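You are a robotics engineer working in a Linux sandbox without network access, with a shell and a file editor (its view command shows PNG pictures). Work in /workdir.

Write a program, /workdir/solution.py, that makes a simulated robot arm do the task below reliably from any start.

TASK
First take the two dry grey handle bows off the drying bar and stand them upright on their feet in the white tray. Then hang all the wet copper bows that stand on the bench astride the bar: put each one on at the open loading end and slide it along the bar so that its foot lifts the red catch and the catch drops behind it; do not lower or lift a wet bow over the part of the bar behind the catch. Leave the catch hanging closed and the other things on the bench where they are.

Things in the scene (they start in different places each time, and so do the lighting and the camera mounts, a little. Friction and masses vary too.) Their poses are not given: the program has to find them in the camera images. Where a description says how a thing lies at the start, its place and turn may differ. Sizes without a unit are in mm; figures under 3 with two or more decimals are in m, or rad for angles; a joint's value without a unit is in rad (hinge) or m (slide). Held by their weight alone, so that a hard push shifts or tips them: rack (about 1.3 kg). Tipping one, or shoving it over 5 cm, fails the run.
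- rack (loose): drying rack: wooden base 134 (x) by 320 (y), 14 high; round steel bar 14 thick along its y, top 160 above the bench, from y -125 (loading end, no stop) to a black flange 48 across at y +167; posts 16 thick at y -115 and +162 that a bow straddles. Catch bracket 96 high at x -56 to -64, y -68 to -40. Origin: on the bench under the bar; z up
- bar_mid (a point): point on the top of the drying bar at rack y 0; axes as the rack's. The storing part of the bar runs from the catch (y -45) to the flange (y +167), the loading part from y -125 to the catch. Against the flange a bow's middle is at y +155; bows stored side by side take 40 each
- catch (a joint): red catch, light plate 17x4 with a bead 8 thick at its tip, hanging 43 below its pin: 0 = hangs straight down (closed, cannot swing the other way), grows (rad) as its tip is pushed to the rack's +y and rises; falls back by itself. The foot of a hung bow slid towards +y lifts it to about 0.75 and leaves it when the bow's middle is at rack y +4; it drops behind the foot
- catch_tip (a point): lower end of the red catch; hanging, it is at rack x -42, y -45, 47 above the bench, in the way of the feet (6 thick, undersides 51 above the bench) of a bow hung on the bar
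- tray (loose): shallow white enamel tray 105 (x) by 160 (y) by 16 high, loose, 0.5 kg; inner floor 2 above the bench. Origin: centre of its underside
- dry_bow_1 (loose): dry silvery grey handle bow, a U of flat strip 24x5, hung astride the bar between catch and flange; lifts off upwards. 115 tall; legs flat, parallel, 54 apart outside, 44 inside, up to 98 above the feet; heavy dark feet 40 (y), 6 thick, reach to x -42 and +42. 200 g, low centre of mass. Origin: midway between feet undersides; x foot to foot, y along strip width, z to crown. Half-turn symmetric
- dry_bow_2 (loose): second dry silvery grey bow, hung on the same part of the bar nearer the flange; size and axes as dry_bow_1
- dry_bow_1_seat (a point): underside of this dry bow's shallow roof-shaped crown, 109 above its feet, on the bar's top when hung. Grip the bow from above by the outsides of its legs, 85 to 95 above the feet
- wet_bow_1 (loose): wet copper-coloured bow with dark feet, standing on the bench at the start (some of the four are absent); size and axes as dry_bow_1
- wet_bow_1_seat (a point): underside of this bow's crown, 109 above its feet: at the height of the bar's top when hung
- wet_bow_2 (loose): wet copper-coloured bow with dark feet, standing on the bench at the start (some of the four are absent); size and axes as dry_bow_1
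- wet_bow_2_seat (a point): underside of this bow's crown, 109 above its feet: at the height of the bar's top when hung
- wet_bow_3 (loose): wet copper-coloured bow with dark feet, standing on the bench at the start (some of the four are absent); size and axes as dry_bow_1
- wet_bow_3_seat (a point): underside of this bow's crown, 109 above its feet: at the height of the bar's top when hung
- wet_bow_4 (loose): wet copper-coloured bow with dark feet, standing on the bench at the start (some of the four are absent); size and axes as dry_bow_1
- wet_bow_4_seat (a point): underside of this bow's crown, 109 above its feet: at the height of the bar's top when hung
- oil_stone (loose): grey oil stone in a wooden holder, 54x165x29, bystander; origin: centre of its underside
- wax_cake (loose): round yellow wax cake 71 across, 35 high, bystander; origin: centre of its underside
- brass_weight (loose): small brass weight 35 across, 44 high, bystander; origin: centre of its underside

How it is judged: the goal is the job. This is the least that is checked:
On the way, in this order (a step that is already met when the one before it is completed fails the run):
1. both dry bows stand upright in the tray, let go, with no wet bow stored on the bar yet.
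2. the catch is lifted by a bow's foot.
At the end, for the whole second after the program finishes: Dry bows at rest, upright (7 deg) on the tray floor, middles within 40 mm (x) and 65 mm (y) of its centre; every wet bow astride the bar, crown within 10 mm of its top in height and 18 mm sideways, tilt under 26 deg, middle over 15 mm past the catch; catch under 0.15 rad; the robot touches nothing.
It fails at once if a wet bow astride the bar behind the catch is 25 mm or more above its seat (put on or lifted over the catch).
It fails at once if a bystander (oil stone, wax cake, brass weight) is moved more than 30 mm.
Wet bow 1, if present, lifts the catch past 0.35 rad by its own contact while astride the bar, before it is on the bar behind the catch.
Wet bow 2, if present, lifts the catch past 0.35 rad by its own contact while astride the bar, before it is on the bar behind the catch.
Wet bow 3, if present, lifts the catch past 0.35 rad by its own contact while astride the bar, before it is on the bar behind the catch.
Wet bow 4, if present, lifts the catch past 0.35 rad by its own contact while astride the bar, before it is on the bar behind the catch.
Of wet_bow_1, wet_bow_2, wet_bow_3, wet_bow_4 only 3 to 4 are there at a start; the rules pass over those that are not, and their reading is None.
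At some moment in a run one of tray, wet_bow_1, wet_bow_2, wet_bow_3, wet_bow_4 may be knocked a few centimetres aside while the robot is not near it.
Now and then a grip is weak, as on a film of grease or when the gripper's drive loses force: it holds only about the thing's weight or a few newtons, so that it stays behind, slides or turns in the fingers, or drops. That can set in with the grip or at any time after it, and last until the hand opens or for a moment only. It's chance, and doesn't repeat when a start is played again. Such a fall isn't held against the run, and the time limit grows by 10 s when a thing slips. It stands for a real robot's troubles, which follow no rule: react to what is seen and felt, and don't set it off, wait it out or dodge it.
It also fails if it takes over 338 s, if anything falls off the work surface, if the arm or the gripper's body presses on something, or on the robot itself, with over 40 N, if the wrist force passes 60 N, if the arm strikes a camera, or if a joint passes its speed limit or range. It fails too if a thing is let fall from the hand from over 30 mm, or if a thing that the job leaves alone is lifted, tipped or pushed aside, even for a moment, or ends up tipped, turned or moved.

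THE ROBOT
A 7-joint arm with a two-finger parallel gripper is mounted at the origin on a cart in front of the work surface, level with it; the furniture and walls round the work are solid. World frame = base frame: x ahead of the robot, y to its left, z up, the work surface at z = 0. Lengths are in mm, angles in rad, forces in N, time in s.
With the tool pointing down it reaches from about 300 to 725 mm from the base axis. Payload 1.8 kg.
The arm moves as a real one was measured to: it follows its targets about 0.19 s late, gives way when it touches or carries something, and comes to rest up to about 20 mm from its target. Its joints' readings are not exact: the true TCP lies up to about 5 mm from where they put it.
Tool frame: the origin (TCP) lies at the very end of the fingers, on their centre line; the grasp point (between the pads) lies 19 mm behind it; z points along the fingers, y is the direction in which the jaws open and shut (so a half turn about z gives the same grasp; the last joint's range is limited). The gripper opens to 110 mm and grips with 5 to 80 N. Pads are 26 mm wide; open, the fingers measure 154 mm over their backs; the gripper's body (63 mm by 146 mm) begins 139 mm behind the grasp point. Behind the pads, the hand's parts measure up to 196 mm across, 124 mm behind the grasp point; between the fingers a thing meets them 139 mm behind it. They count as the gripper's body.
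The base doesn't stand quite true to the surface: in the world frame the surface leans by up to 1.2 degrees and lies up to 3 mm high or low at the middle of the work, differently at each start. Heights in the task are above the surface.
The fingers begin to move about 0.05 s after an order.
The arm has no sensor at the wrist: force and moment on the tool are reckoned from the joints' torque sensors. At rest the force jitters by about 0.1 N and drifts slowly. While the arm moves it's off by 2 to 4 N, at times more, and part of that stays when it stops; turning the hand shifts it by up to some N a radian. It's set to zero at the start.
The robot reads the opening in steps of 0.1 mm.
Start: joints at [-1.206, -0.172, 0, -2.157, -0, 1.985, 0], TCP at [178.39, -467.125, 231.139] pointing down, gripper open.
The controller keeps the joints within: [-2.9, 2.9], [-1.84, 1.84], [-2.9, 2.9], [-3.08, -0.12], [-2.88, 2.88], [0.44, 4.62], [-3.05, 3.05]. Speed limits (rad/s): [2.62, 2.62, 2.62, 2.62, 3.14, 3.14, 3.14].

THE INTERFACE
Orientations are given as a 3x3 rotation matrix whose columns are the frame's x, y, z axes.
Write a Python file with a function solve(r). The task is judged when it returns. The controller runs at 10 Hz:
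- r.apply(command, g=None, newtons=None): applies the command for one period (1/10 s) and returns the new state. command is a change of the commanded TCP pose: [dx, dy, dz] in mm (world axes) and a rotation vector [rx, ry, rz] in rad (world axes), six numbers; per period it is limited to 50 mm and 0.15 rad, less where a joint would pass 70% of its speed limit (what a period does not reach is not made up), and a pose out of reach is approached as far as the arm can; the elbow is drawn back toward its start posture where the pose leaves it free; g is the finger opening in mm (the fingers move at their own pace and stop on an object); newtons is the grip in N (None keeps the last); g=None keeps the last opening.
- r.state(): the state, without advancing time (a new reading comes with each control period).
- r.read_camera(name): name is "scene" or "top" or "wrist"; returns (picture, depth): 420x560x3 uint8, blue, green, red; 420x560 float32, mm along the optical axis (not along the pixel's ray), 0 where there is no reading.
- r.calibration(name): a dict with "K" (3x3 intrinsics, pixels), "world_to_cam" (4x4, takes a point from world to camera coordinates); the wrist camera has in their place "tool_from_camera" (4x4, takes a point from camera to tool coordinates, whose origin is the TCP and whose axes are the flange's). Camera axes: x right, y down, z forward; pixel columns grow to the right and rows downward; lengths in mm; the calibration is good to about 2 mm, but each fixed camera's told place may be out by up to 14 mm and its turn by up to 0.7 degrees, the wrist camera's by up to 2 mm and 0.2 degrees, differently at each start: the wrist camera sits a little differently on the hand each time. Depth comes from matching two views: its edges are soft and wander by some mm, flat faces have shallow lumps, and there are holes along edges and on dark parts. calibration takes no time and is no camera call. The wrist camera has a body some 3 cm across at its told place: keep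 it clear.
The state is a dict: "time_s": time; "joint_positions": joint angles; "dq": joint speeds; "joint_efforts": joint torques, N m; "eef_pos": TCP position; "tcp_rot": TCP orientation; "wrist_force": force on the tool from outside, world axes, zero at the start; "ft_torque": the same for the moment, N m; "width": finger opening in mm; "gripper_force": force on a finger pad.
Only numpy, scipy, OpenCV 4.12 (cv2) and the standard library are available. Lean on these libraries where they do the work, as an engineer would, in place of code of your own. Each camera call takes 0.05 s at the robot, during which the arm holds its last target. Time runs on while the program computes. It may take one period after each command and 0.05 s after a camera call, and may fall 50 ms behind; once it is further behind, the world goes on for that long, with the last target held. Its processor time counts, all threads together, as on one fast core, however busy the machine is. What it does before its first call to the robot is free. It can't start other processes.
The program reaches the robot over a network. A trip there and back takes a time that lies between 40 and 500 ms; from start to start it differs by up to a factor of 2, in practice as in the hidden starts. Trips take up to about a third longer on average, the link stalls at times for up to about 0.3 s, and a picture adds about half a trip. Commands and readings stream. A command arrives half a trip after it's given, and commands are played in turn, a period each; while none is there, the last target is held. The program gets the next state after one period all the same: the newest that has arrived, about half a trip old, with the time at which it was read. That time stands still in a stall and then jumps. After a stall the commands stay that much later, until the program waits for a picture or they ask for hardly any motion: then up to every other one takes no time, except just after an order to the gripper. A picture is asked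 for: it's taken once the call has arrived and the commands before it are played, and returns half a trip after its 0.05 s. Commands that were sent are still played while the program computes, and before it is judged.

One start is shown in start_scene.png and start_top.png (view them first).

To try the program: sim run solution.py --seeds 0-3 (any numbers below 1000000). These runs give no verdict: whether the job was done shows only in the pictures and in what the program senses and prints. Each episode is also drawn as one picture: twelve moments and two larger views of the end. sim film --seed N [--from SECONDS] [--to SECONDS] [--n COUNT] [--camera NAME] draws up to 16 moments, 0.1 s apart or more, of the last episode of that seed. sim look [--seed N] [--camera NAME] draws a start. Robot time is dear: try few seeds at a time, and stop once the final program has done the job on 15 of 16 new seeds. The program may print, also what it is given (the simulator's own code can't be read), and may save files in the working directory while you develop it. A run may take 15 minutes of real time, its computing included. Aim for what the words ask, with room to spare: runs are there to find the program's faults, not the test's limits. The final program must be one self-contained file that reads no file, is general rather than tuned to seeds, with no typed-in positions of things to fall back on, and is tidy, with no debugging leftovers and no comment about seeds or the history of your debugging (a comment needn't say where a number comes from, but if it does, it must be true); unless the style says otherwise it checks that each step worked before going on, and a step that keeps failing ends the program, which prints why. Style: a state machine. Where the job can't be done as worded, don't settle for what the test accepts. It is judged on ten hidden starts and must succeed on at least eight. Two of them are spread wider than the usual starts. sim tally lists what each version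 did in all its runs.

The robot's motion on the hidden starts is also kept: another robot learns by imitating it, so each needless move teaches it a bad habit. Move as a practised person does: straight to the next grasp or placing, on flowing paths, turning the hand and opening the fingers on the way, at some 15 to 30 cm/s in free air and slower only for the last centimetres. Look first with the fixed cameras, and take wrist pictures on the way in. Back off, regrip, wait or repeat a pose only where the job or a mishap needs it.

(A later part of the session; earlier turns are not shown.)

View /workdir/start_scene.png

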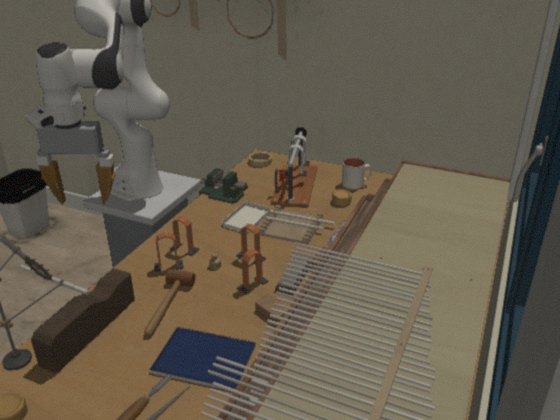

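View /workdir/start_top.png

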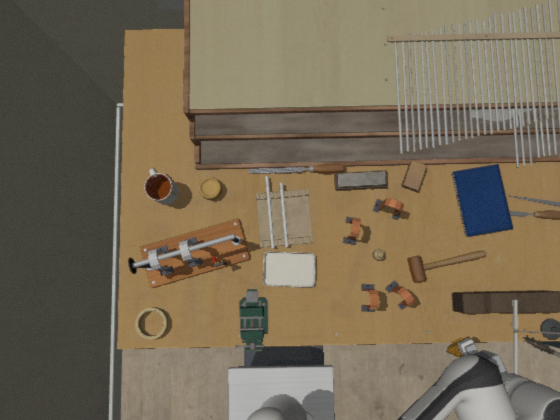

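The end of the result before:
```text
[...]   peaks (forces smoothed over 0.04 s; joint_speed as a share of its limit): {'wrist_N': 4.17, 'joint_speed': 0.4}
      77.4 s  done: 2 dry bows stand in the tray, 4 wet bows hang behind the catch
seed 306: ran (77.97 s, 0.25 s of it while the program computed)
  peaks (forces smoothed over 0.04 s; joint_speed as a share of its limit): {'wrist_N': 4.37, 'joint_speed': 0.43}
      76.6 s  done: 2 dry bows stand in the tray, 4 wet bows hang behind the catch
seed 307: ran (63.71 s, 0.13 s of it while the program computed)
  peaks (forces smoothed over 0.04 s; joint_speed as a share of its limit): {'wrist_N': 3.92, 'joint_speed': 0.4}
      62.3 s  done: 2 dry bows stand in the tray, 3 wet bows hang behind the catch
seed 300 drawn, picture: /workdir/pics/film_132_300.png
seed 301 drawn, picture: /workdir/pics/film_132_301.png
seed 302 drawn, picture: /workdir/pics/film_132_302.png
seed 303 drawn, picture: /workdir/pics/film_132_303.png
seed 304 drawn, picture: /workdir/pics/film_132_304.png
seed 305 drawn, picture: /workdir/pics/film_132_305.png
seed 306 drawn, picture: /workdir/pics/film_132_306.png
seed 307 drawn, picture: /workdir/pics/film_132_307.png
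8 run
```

```bash
cd /workdir && sim run solution.py --seeds 308-315 | grep -v -E "printed|hangs behind|bow stands"
```

```text
seed 308: ran (65.68 s, 0.19 s of it while the program computed)
  peaks (forces smoothed over 0.04 s; joint_speed as a share of its limit): {'wrist_N': 4.19, 'joint_speed': 0.3}
       7.1 s  the grip is weak
      28.6 s  the grip is weak
      64.3 s  done: 2 dry bows stand in the tray, 3 wet bows hang behind the catch
seed 309: ran (66.68 s, 0.14 s of it while the program computed)
  peaks (forces smoothed over 0.04 s; joint_speed as a share of its limit): {'wrist_N': 3.65, 'joint_speed': 0.3}
      65.3 s  done: 2 dry bows stand in the tray, 3 wet bows hang behind the catch
seed 310: ran (83.22 s, 0.15 s of it while the program computed)
  peaks (forces smoothed over 0.04 s; joint_speed as a share of its limit): {'wrist_N': 4.32, 'joint_speed': 0.39}
      81.8 s  done: 2 dry bows stand in the tray, 4 wet bows hang behind the catch
seed 311: ran (86.33 s, 0.13 s of it while the program computed)
  peaks (forces smoothed over 0.04 s; joint_speed as a share of its limit): {'wrist_N': 3.91, 'joint_speed': 0.39}
      72.8 s  the grip is weak
      84.9 s  done: 2 dry bows stand in the tray, 4 wet bows hang behind the catch
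seed 312: ran (79.45 s, 0.2 s of it while the program computed)
  peaks (forces smoothed over 0.04 s; joint_speed as a share of its limit): {'wrist_N': 4.81, 'joint_speed': 0.34}
      26.1 s  the wet bow has moved behind a finger
      78.1 s  done: 2 dry bows stand in the tray, 4 wet bows hang behind the catch
seed 313: ran (66.58 s, 0.15 s of it while the program computed)
  peaks (forces smoothed over 0.04 s; joint_speed as a share of its limit): {'wrist_N': 4.26, 'joint_speed': 0.36}
      65.2 s  done: 2 dry bows stand in the tray, 3 wet bows hang behind the catch
seed 314: ran (74.47 s, 0.15 s of it while the program computed)
  peaks (forces smoothed over 0.04 s; joint_speed as a share of its limit): {'wrist_N': 4.72, 'joint_speed': 0.35}
      73.1 s  done: 2 dry bows stand in the tray, 4 wet bows hang behind the catch
seed 315: ran (83.85 s, 0.15 s of it while the program computed)
  peaks (forces smoothed over 0.04 s; joint_speed as a share of its limit): {'wrist_N': 4.48, 'joint_speed': 0.34}
      55.1 s  the wet bow has moved behind a finger
      82.4 s  done: 2 dry bows stand in the tray, 4 wet bows hang behind the catch
seed 308 drawn, picture: /workdir/pics/film_140_308.png
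seed 309 drawn, picture: /workdir/pics/film_140_309.png
seed 310 drawn, picture: /workdir/pics/film_140_310.png
seed 311 drawn, picture: /workdir/pics/film_140_311.png
seed 312 drawn, picture: /workdir/pics/film_140_312.png
seed 313 drawn, picture: /workdir/pics/film_140_313.png
seed 314 drawn, picture: /workdir/pics/film_140_314.png
seed 315 drawn, picture: /workdir/pics/film_140_315.png
8 run
```

```bash
cd /workdir && python3 - <<'E'
import cv2,glob,numpy as np
for k,rng in enumerate((range(300,308),range(308,316))):
    t=[]
    for s in rng:
        im=cv2.imread(glob.glob(f'pics/film_*_{s}.png')[0])[675:]
        a=np.hstack([im[:400,130:450],cv2.resize(im[130:370,680:1120],None,fx=400/240,fy=400/240)[:,:680]])
        cv2.putText(a,str(s),(5,25),0,.8,(0,255,255),2);t.append(a)
    cv2.imwrite(f'e{k}.png',np.vstack([np.hstack(t[i:i+2]) for i in range(0,8,2)]))
E
sim tally | tail -30; sim film --seed 310 --from 77 --to 80 --n 16 --camera wrist
```

View /workdir/e0.png

View /workdir/e1.png

```text
versions 1-5: 17 runs
version 6, t.py: 4 runs, on seeds 0-3; peak wrist force 6 N, highest fall 1 mm, largest shift of a thing to be left alone 0 mm
version 7, t.py: 4 runs, on seeds 4-7; peak wrist force 5 N, highest fall 142 mm, largest shift of a thing to be left alone 0 mm
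version 8, t.py: 4 runs, on seeds 4-7; peak wrist force 22 N, highest fall 142 mm, largest shift of a thing to be left alone 34 mm
version 9, t.py: 4 runs, on seeds 5-8; peak wrist force 9 N, highest fall 158 mm, largest shift of a thing to be left alone 4 mm
version 10, t.py: 4 runs, on seeds 6-9; peak wrist force 31 N, highest fall 138 mm, largest shift of a thing to be left alone 1 mm
version 11, t.py: 12 runs, on seeds 20-31; peak wrist force 5 N, highest fall 1 mm, largest shift of a thing to be left alone 0 mm
version 12, cap.py: 60 runs, on seeds 100-159; peak wrist force 0 N, highest fall 0 mm, largest shift of a thing to be left alone 0 mm
version 13, t.py: 3 runs, on seeds 20-22; peak wrist force 30 N, highest fall 103 mm, largest shift of a thing to be left alone 0 mm
version 14, t.py: 2 runs, on seeds 22-23; peak wrist force 24 N, highest fall 95 mm, largest shift of a thing to be left alone 0 mm
version 15, solution.py: 8 runs, on seeds 200-207; peak wrist force 48 N, highest fall 1 mm, largest shift of a thing to be left alone 0 mm
version 16, t.py: 1 runs, on seeds 203; peak wrist force 49 N, highest fall 1 mm, largest shift of a thing to be left alone 0 mm
version 17, solution.py as it stands: 17 runs, on seeds 203,300-315; peak wrist force 5 N, highest fall 1 mm, largest shift of a thing to be left alone 4 mm
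picture: /workdir/pics/part_2_310.png
```

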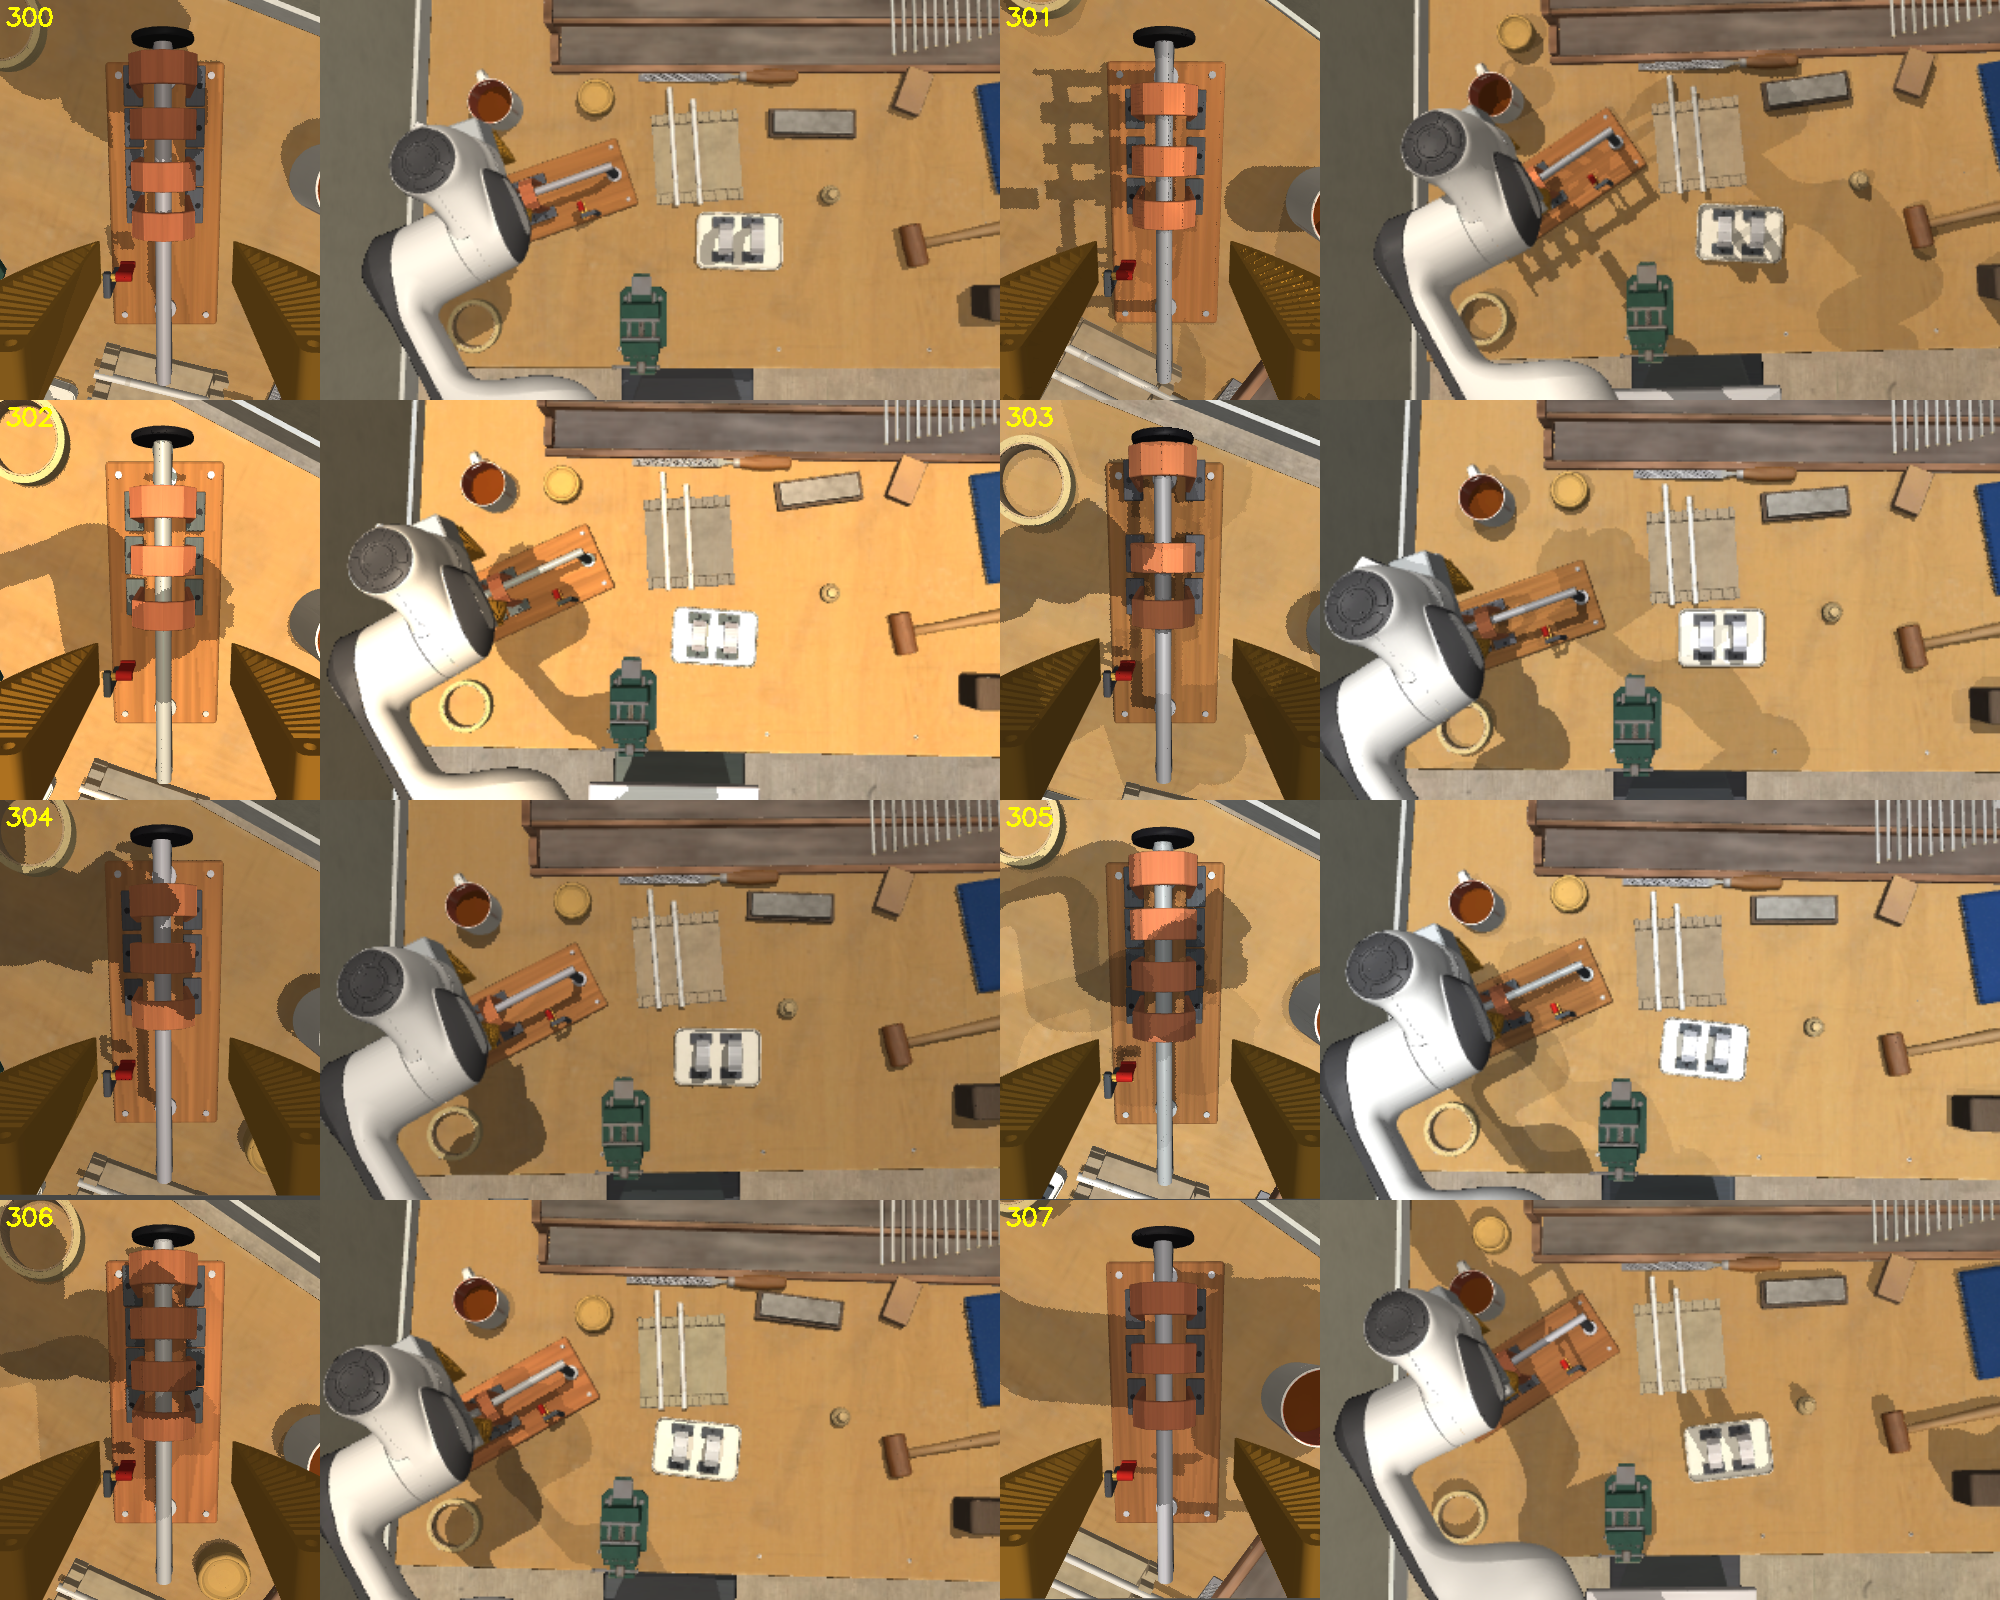

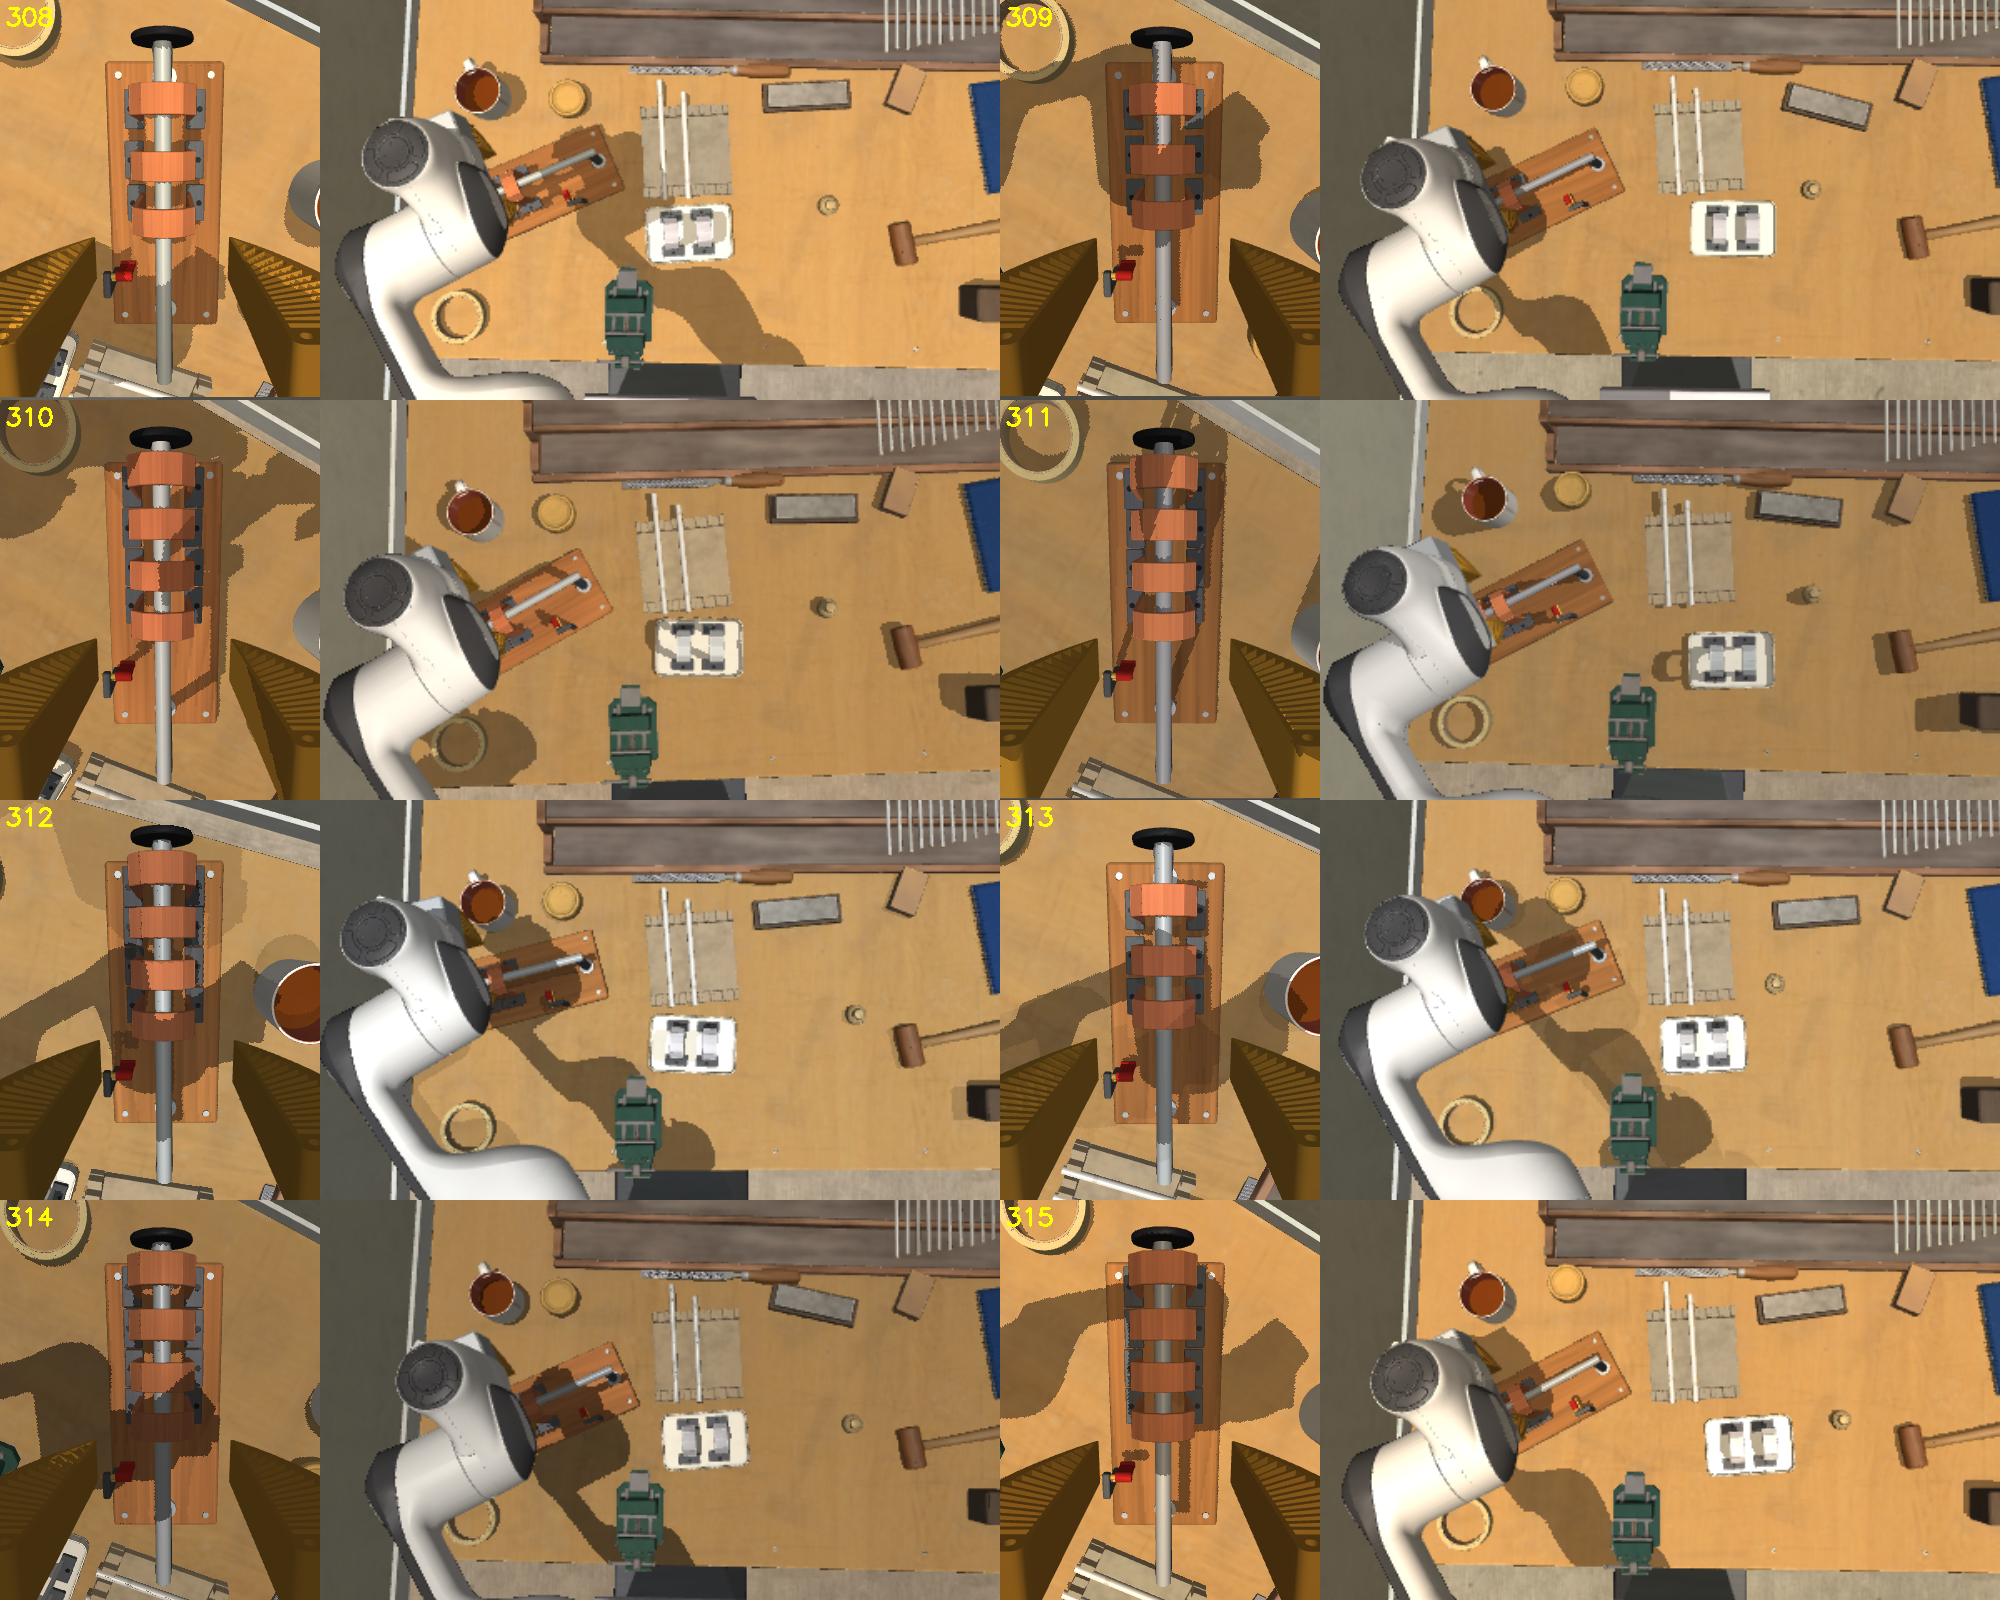

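```bash
cd /workdir && for s in 203 $(seq 300 315); do sim film --seed $s --from 0 --to 58 --n 2 --camera top; done | tail -17; python3 -c "
import cv2,glob
print(cv2.imread(glob.glob('pics/part_*_300.png')[0]).shape)"; sim film --seed 303 --from 32 --to 62 --n 16 --camera top
```

View /workdir/pics/part_2_310.png

```text
picture: /workdir/pics/part_3_203.png
picture: /workdir/pics/part_4_300.png
picture: /workdir/pics/part_5_301.png
picture: /workdir/pics/part_6_302.png
picture: /workdir/pics/part_7_303.png
picture: /workdir/pics/part_8_304.png
picture: /workdir/pics/part_9_305.png
picture: /workdir/pics/part_10_306.png
picture: /workdir/pics/part_11_307.png
picture: /workdir/pics/part_12_308.png
picture: /workdir/pics/part_13_309.png
picture: /workdir/pics/part_14_310.png
picture: /workdir/pics/part_15_311.png
picture: /workdir/pics/part_16_312.png
picture: /workdir/pics/part_17_313.png
picture: /workdir/pics/part_18_314.png
picture: /workdir/pics/part_19_315.png
(450, 1200, 3)
picture: /workdir/pics/part_20_303.png
```

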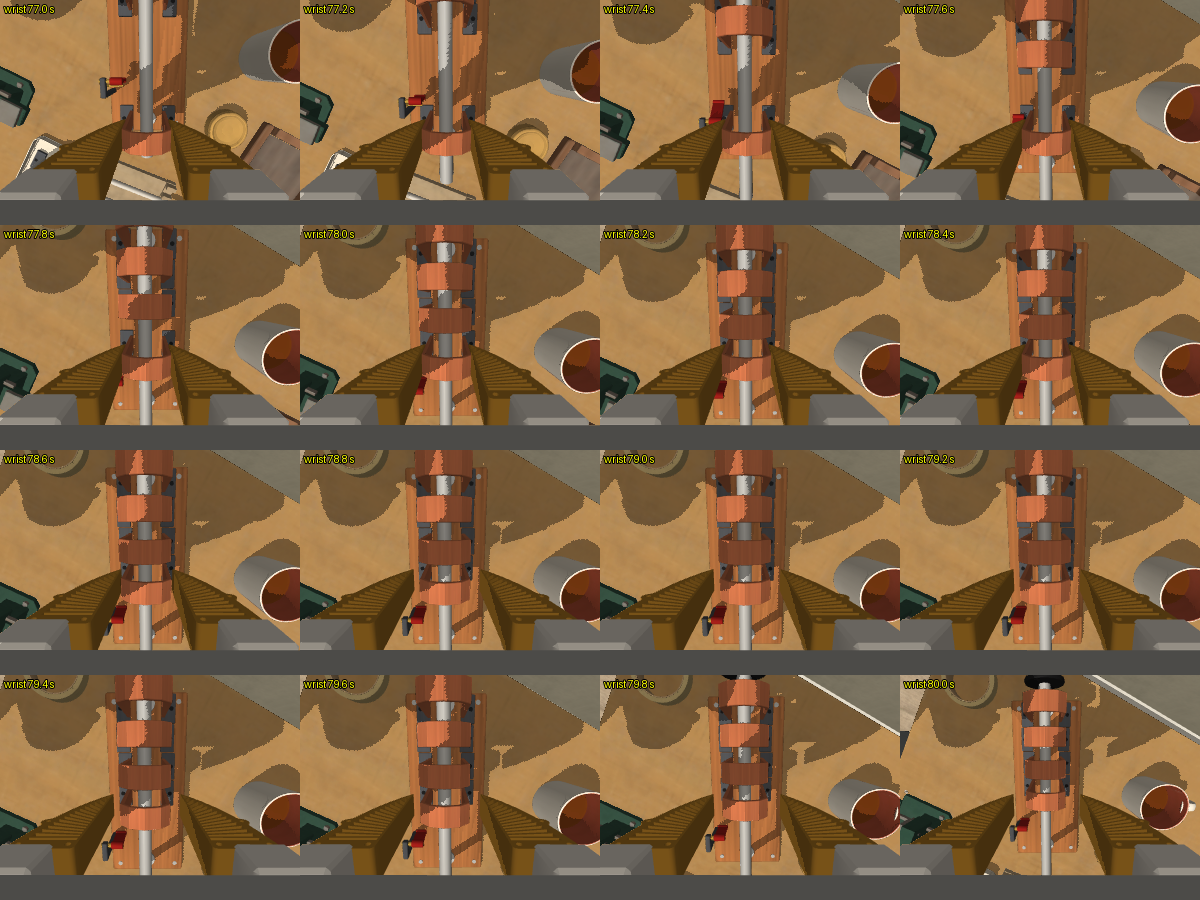

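```bash
cd /workdir && python3 - <<'E'
import cv2,glob,numpy as np
t=[]
for n,s in enumerate([203]+list(range(300,316))):
    a=cv2.imread(f'pics/part_{n+3}_{s}.png')[:,:600]
    f=sorted(glob.glob(f'pics/film_1[34]*_{s}.png') or glob.glob(f'pics/film_*_{s}.png'))[-1]
    b=cv2.imread(f)[675:,600:]
    d=np.abs(a.astype(int)-b).max(2)
    g=cv2.cvtColor(a,cv2.COLOR_BGR2GRAY);h=cv2.cvtColor(b,cv2.COLOR_BGR2GRAY)
    o=cv2.resize(np.clip(128+2*(h.astype(int)-g),0,255).astype(np.uint8)[150:370,130:500],None,fx=1.35,fy=1.35)
    cv2.putText(o,str(s),(5,25),0,.8,255,2);t.append(o)
t+= [t[0]*0]*3
cv2.imwrite('a.png',np.vstack([np.hstack(t[i:i+4]) for i in range(0,20,4)]))
E
```

View /workdir/a.png

View /workdir/pics/part_20_303.png

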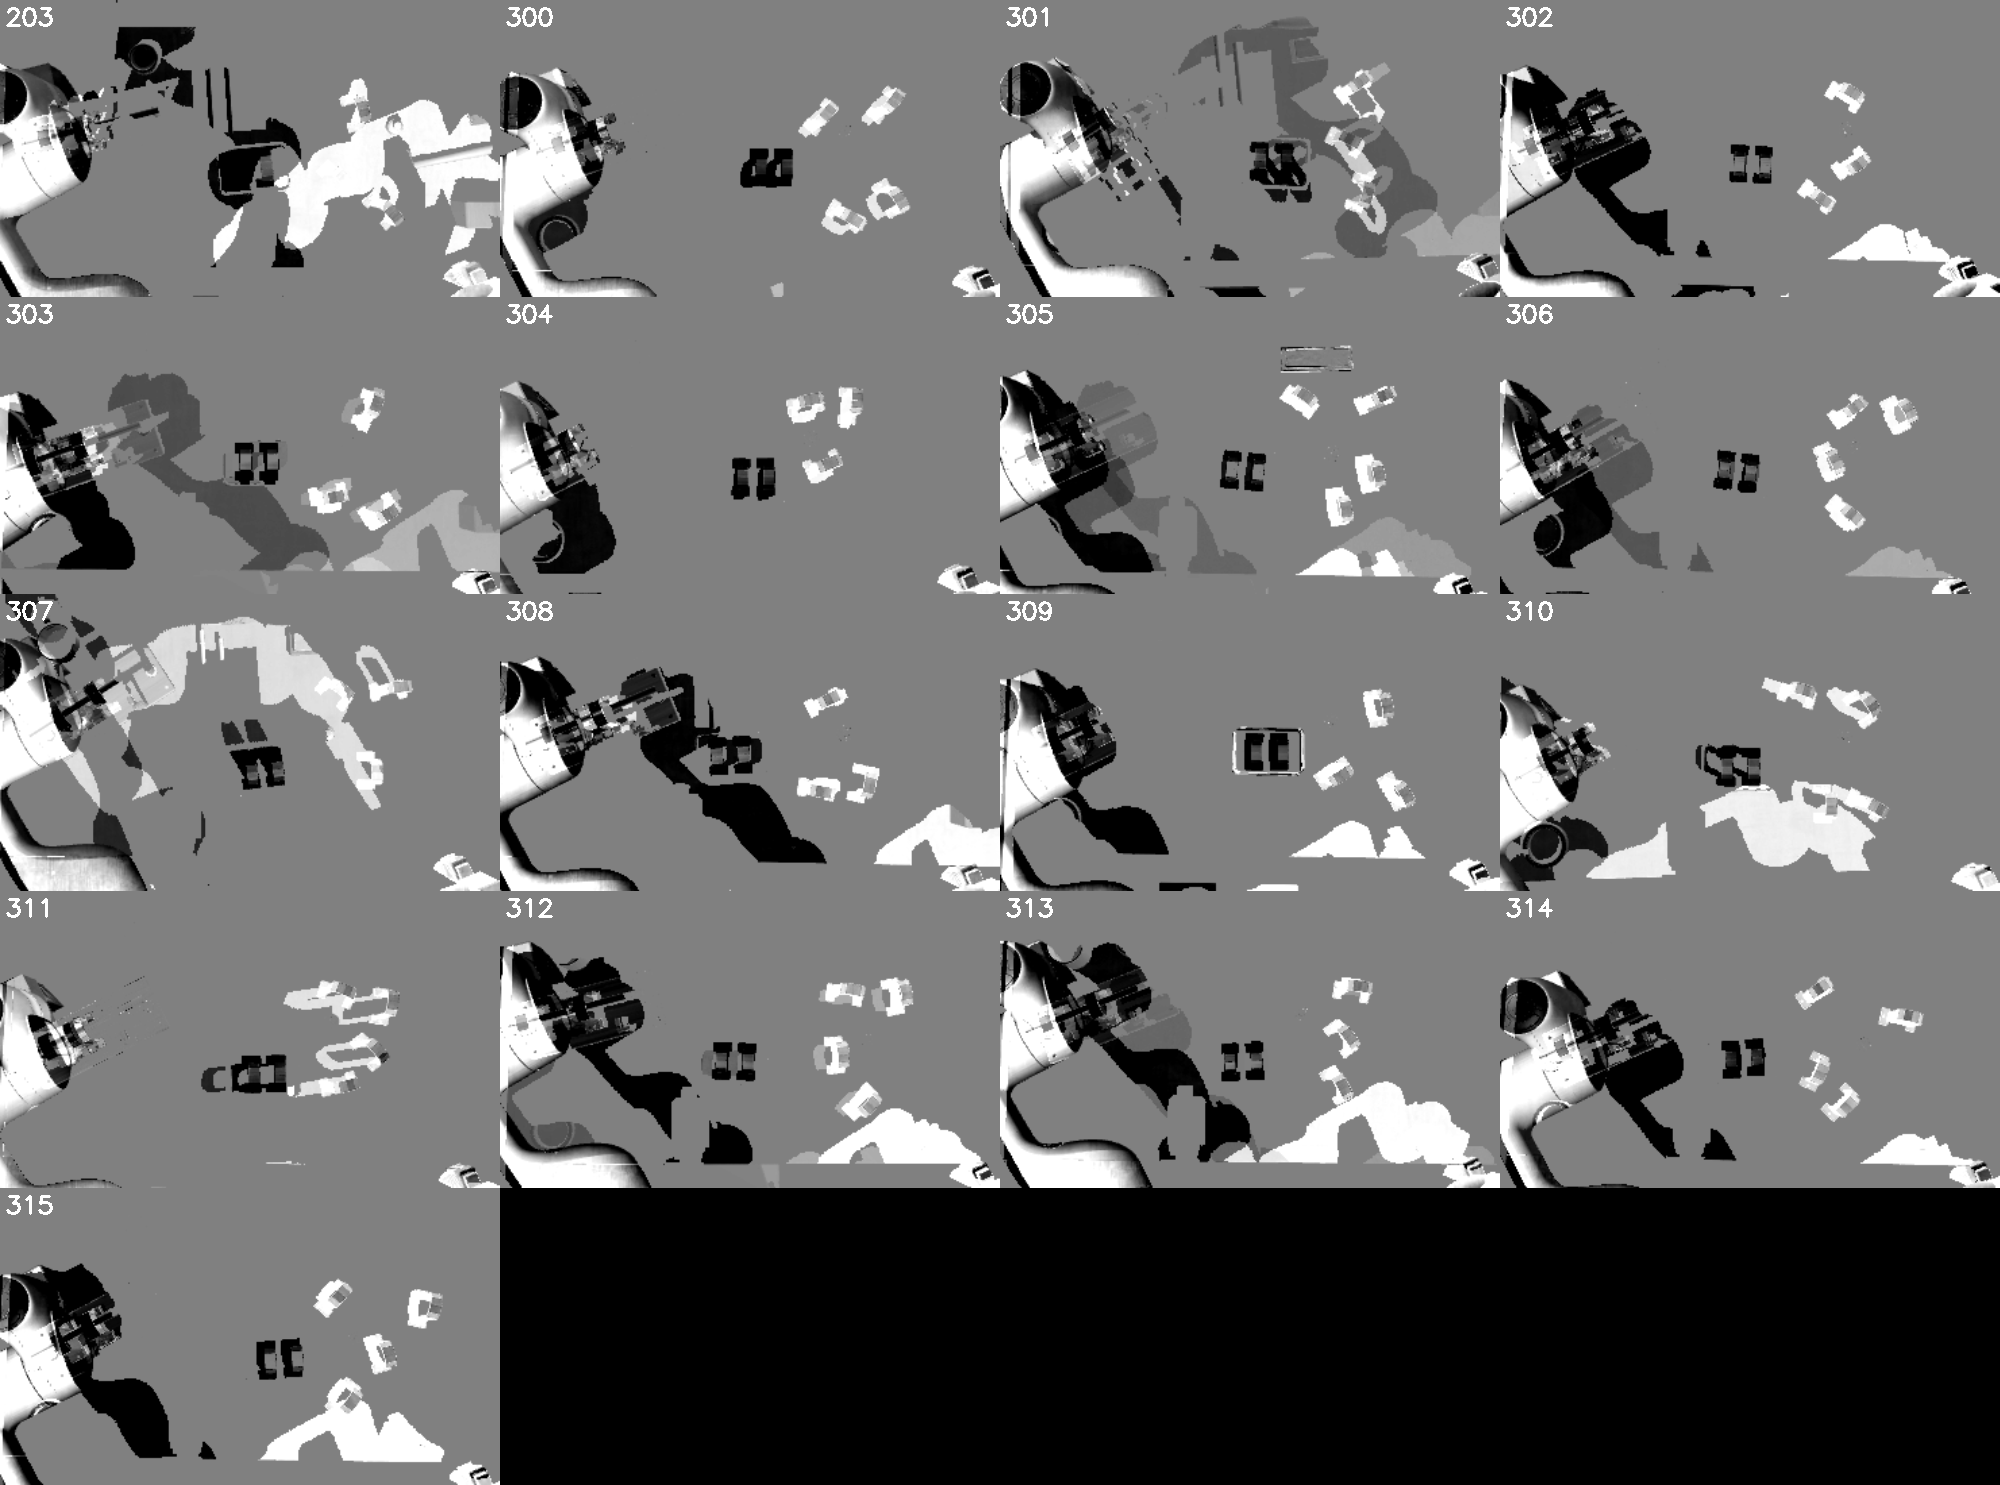

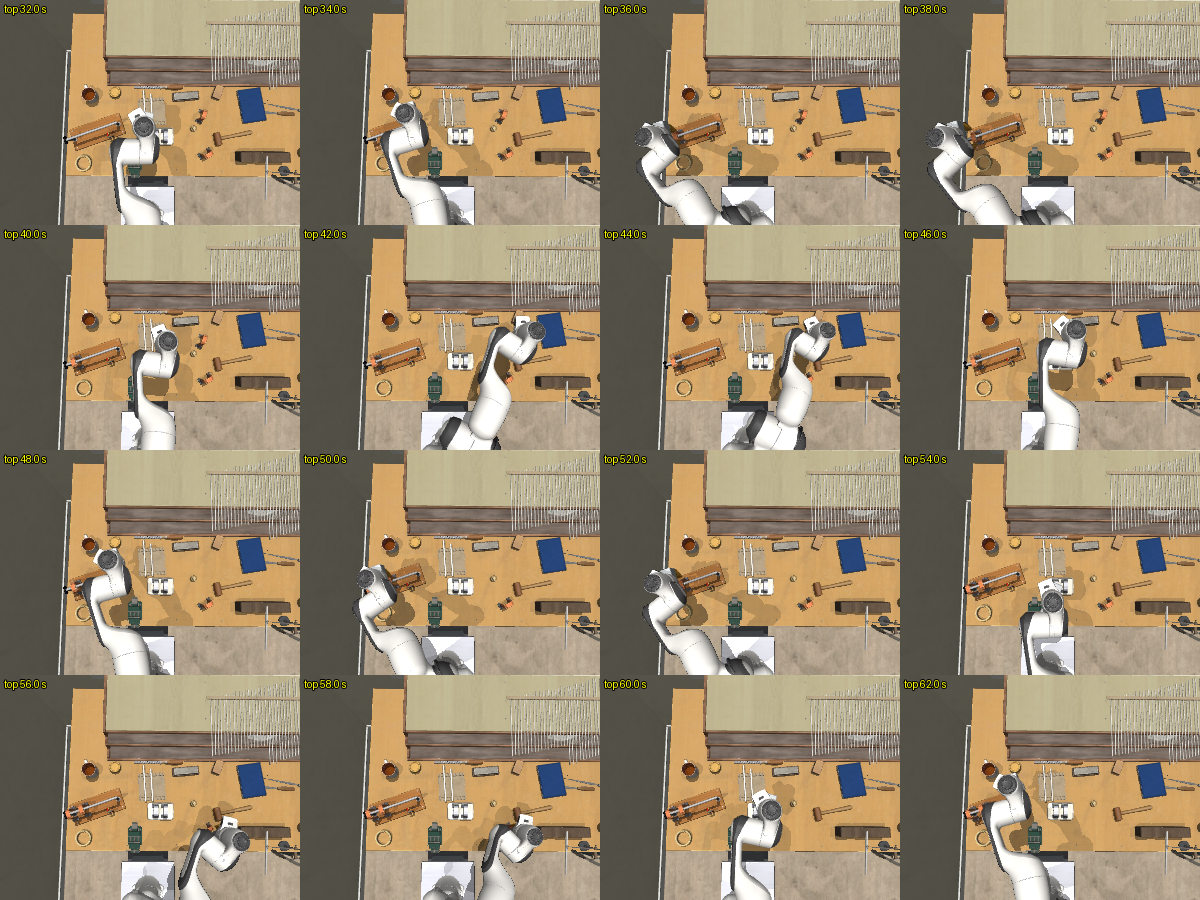

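```bash
cd /workdir && cat > fr.py <<'E'
import subprocess,cv2,numpy as np,sys
def frames(seed,ts,cam='top'):
    out=[]
    for a,b in zip(ts[::2],ts[1::2]):
        p=subprocess.run(f'sim film --seed {seed} --from {a} --to {b} --n 2 --camera {cam}',shell=True,capture_output=True,text=True).stdout.split()[-1]
        im=cv2.imread(p);out+=[im[:,:600],im[:,600:]]
    return out
def sheet(seed,ts,box,z):
    t=[]
    for im,x in zip(frames(seed,ts),ts):
        o=cv2.resize(im[box[1]:box[3],box[0]:box[2]],(500,330),interpolation=cv2.INTER_CUBIC);cv2.putText(o,f'{seed} {x}',(5,25),0,.8,(0,255,255),2);t.append(o)
    return np.vstack([np.hstack(t[i:i+4]) for i in range(0,len(t),4)])
if __name__=='__main__':
    cv2.imwrite('a.png',np.vstack([sheet(305,[0,8,16,22,26,32,36,45],(280,160,480,292),2),sheet(303,[39.5,40.5,42,44,46,47,54,58],(110,210,270,316),2)]))
E
python3 fr.py
```

View /workdir/a.png

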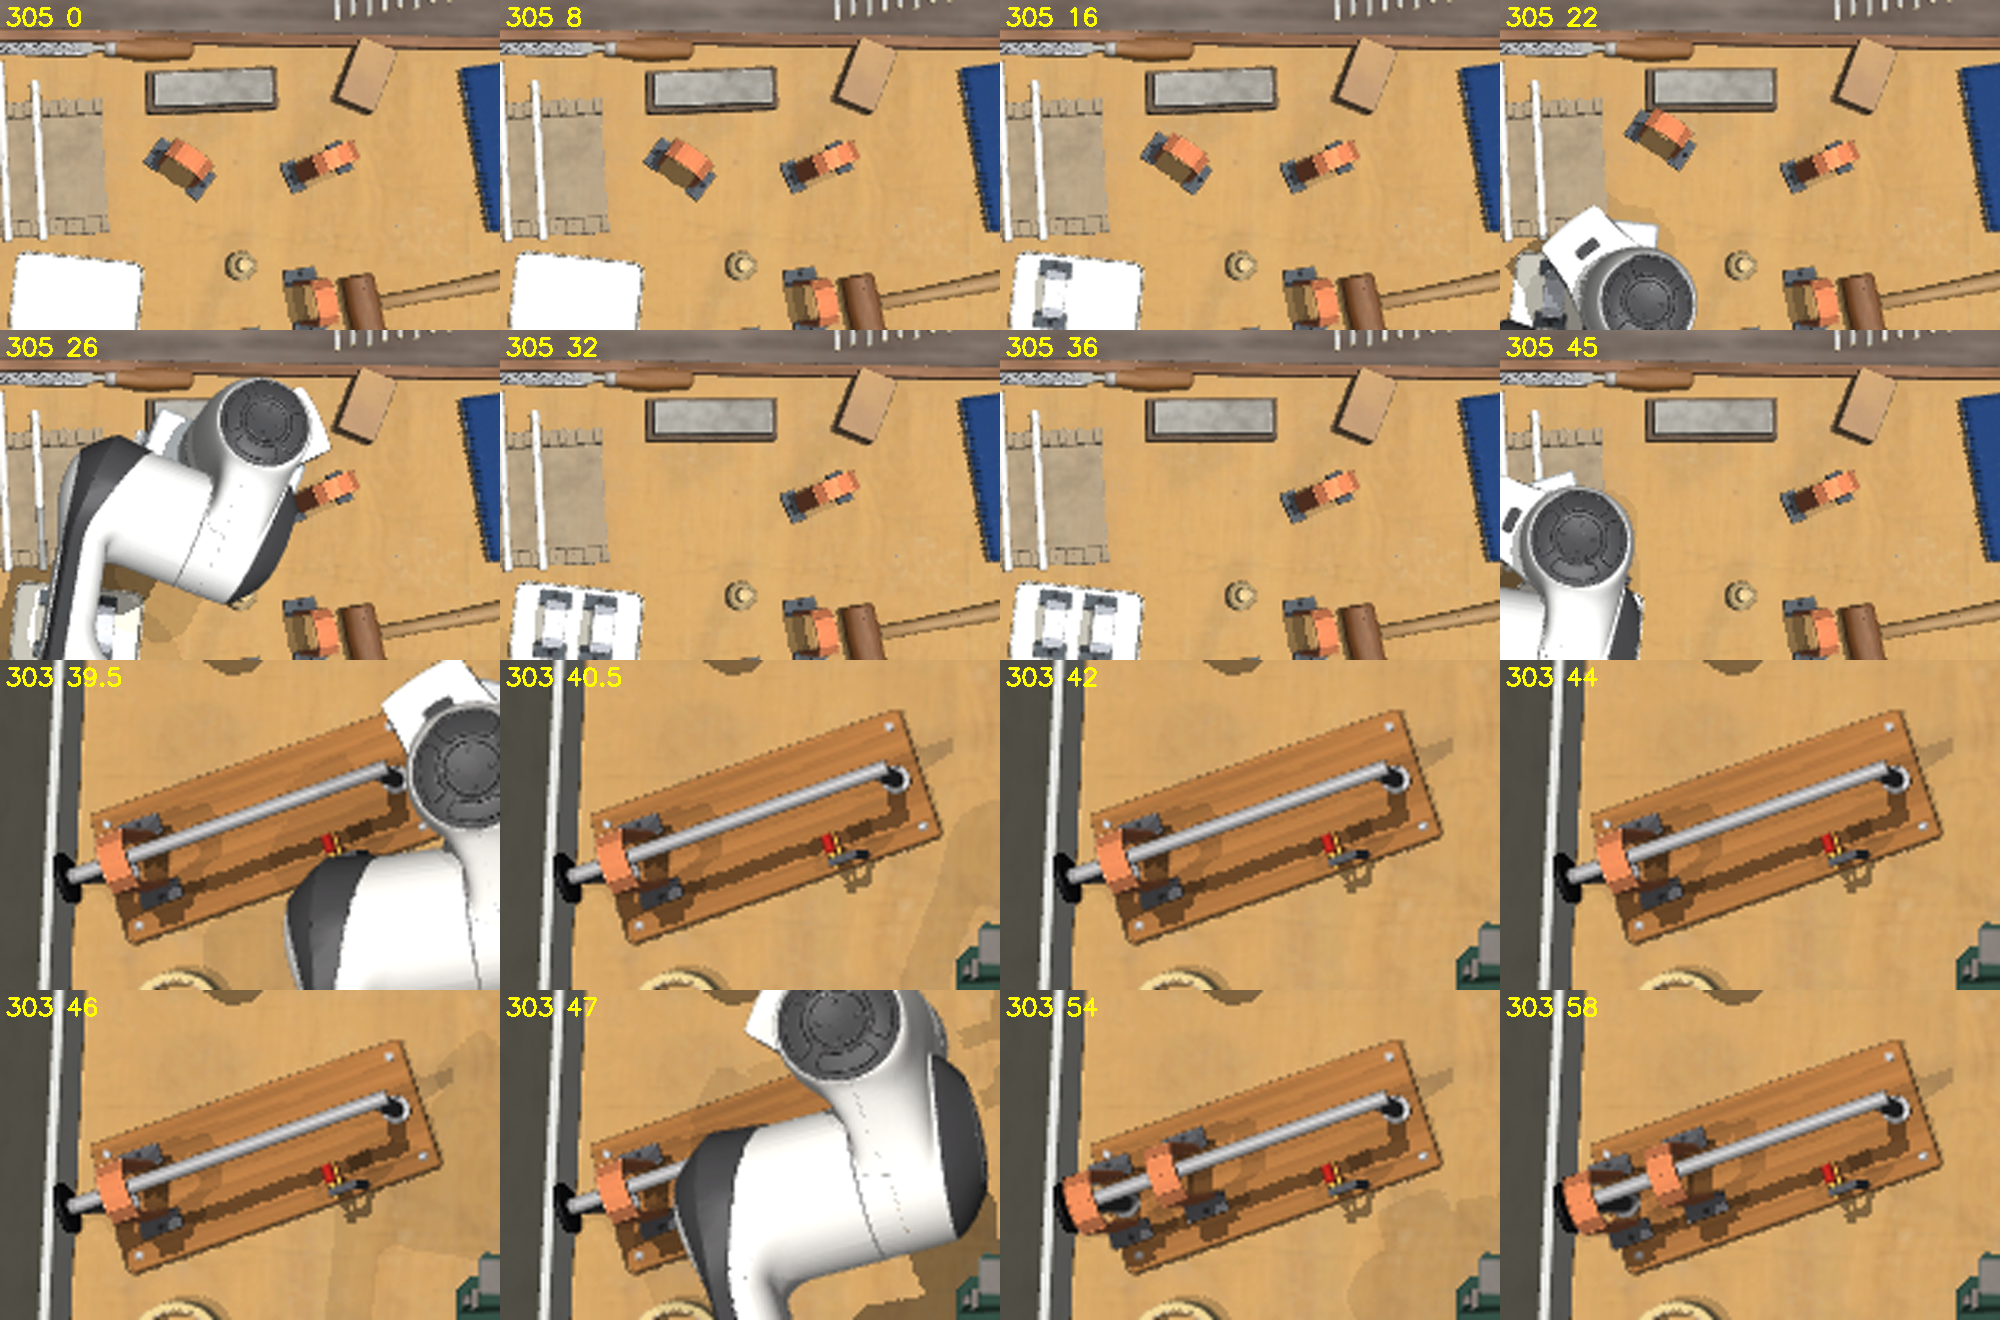

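```bash
cd /workdir && cp $(sim film --seed 303 --from 48.5 --to 54.5 --n 16 --camera wrist | awk '{print $2}') a.png; grep -n -i -E "seed|debug|todo:|print\(|open\(|^import|^from" solution.py; awk 'length>100' solution.py
```

View /workdir/a.png

```text
6:from collections import deque
7:from copy import copy
8:from dataclasses import dataclass
9:from functools import cache
10:from itertools import product
12:import cv2
13:import numpy as np
14:from scipy import ndimage, stats
15:from scipy.spatial.transform import Rotation
937:        print(f"{self.arm.state['time_s']:6.1f} s  {text}")
1030:        if self.rack is None or self.tray is None or not self.todo:
1060:        if not self.todo:
1366:        if self.todo:
```

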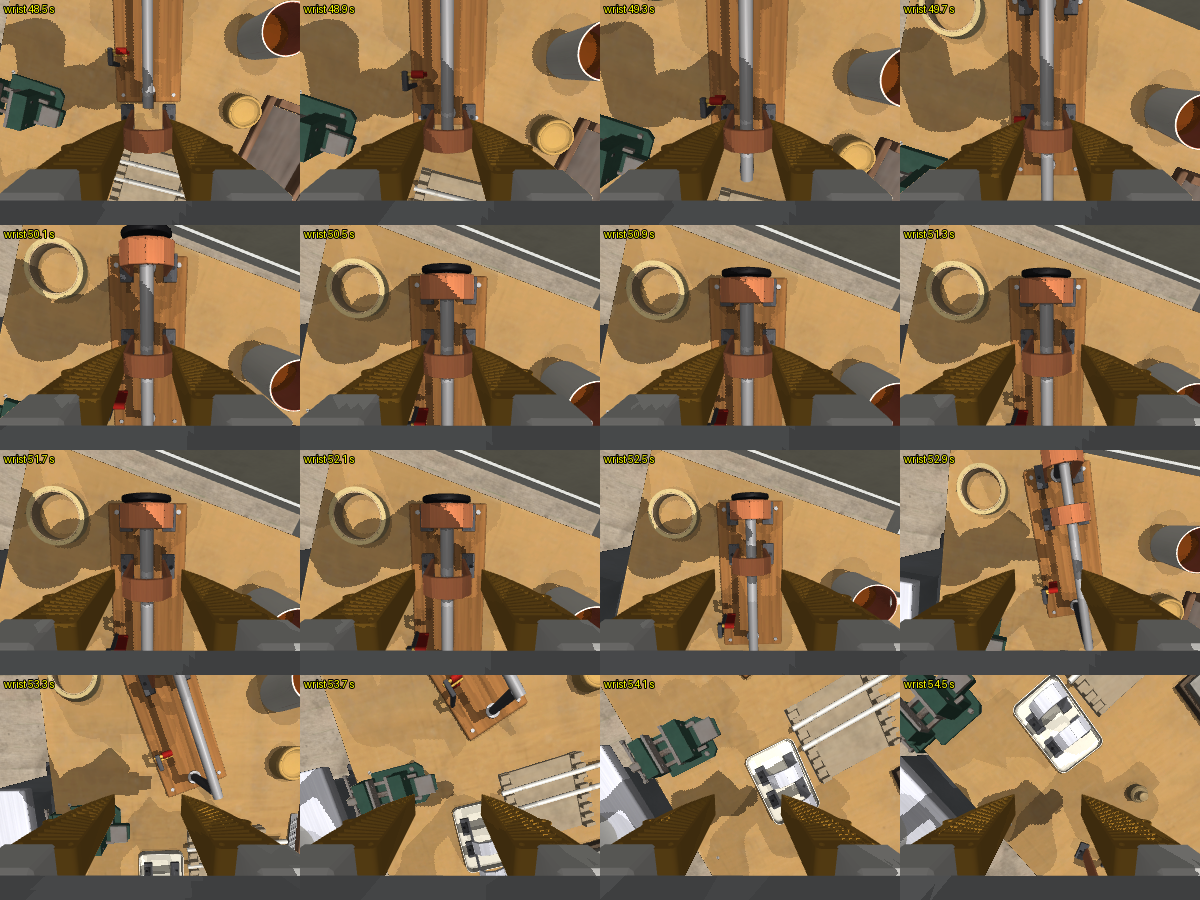

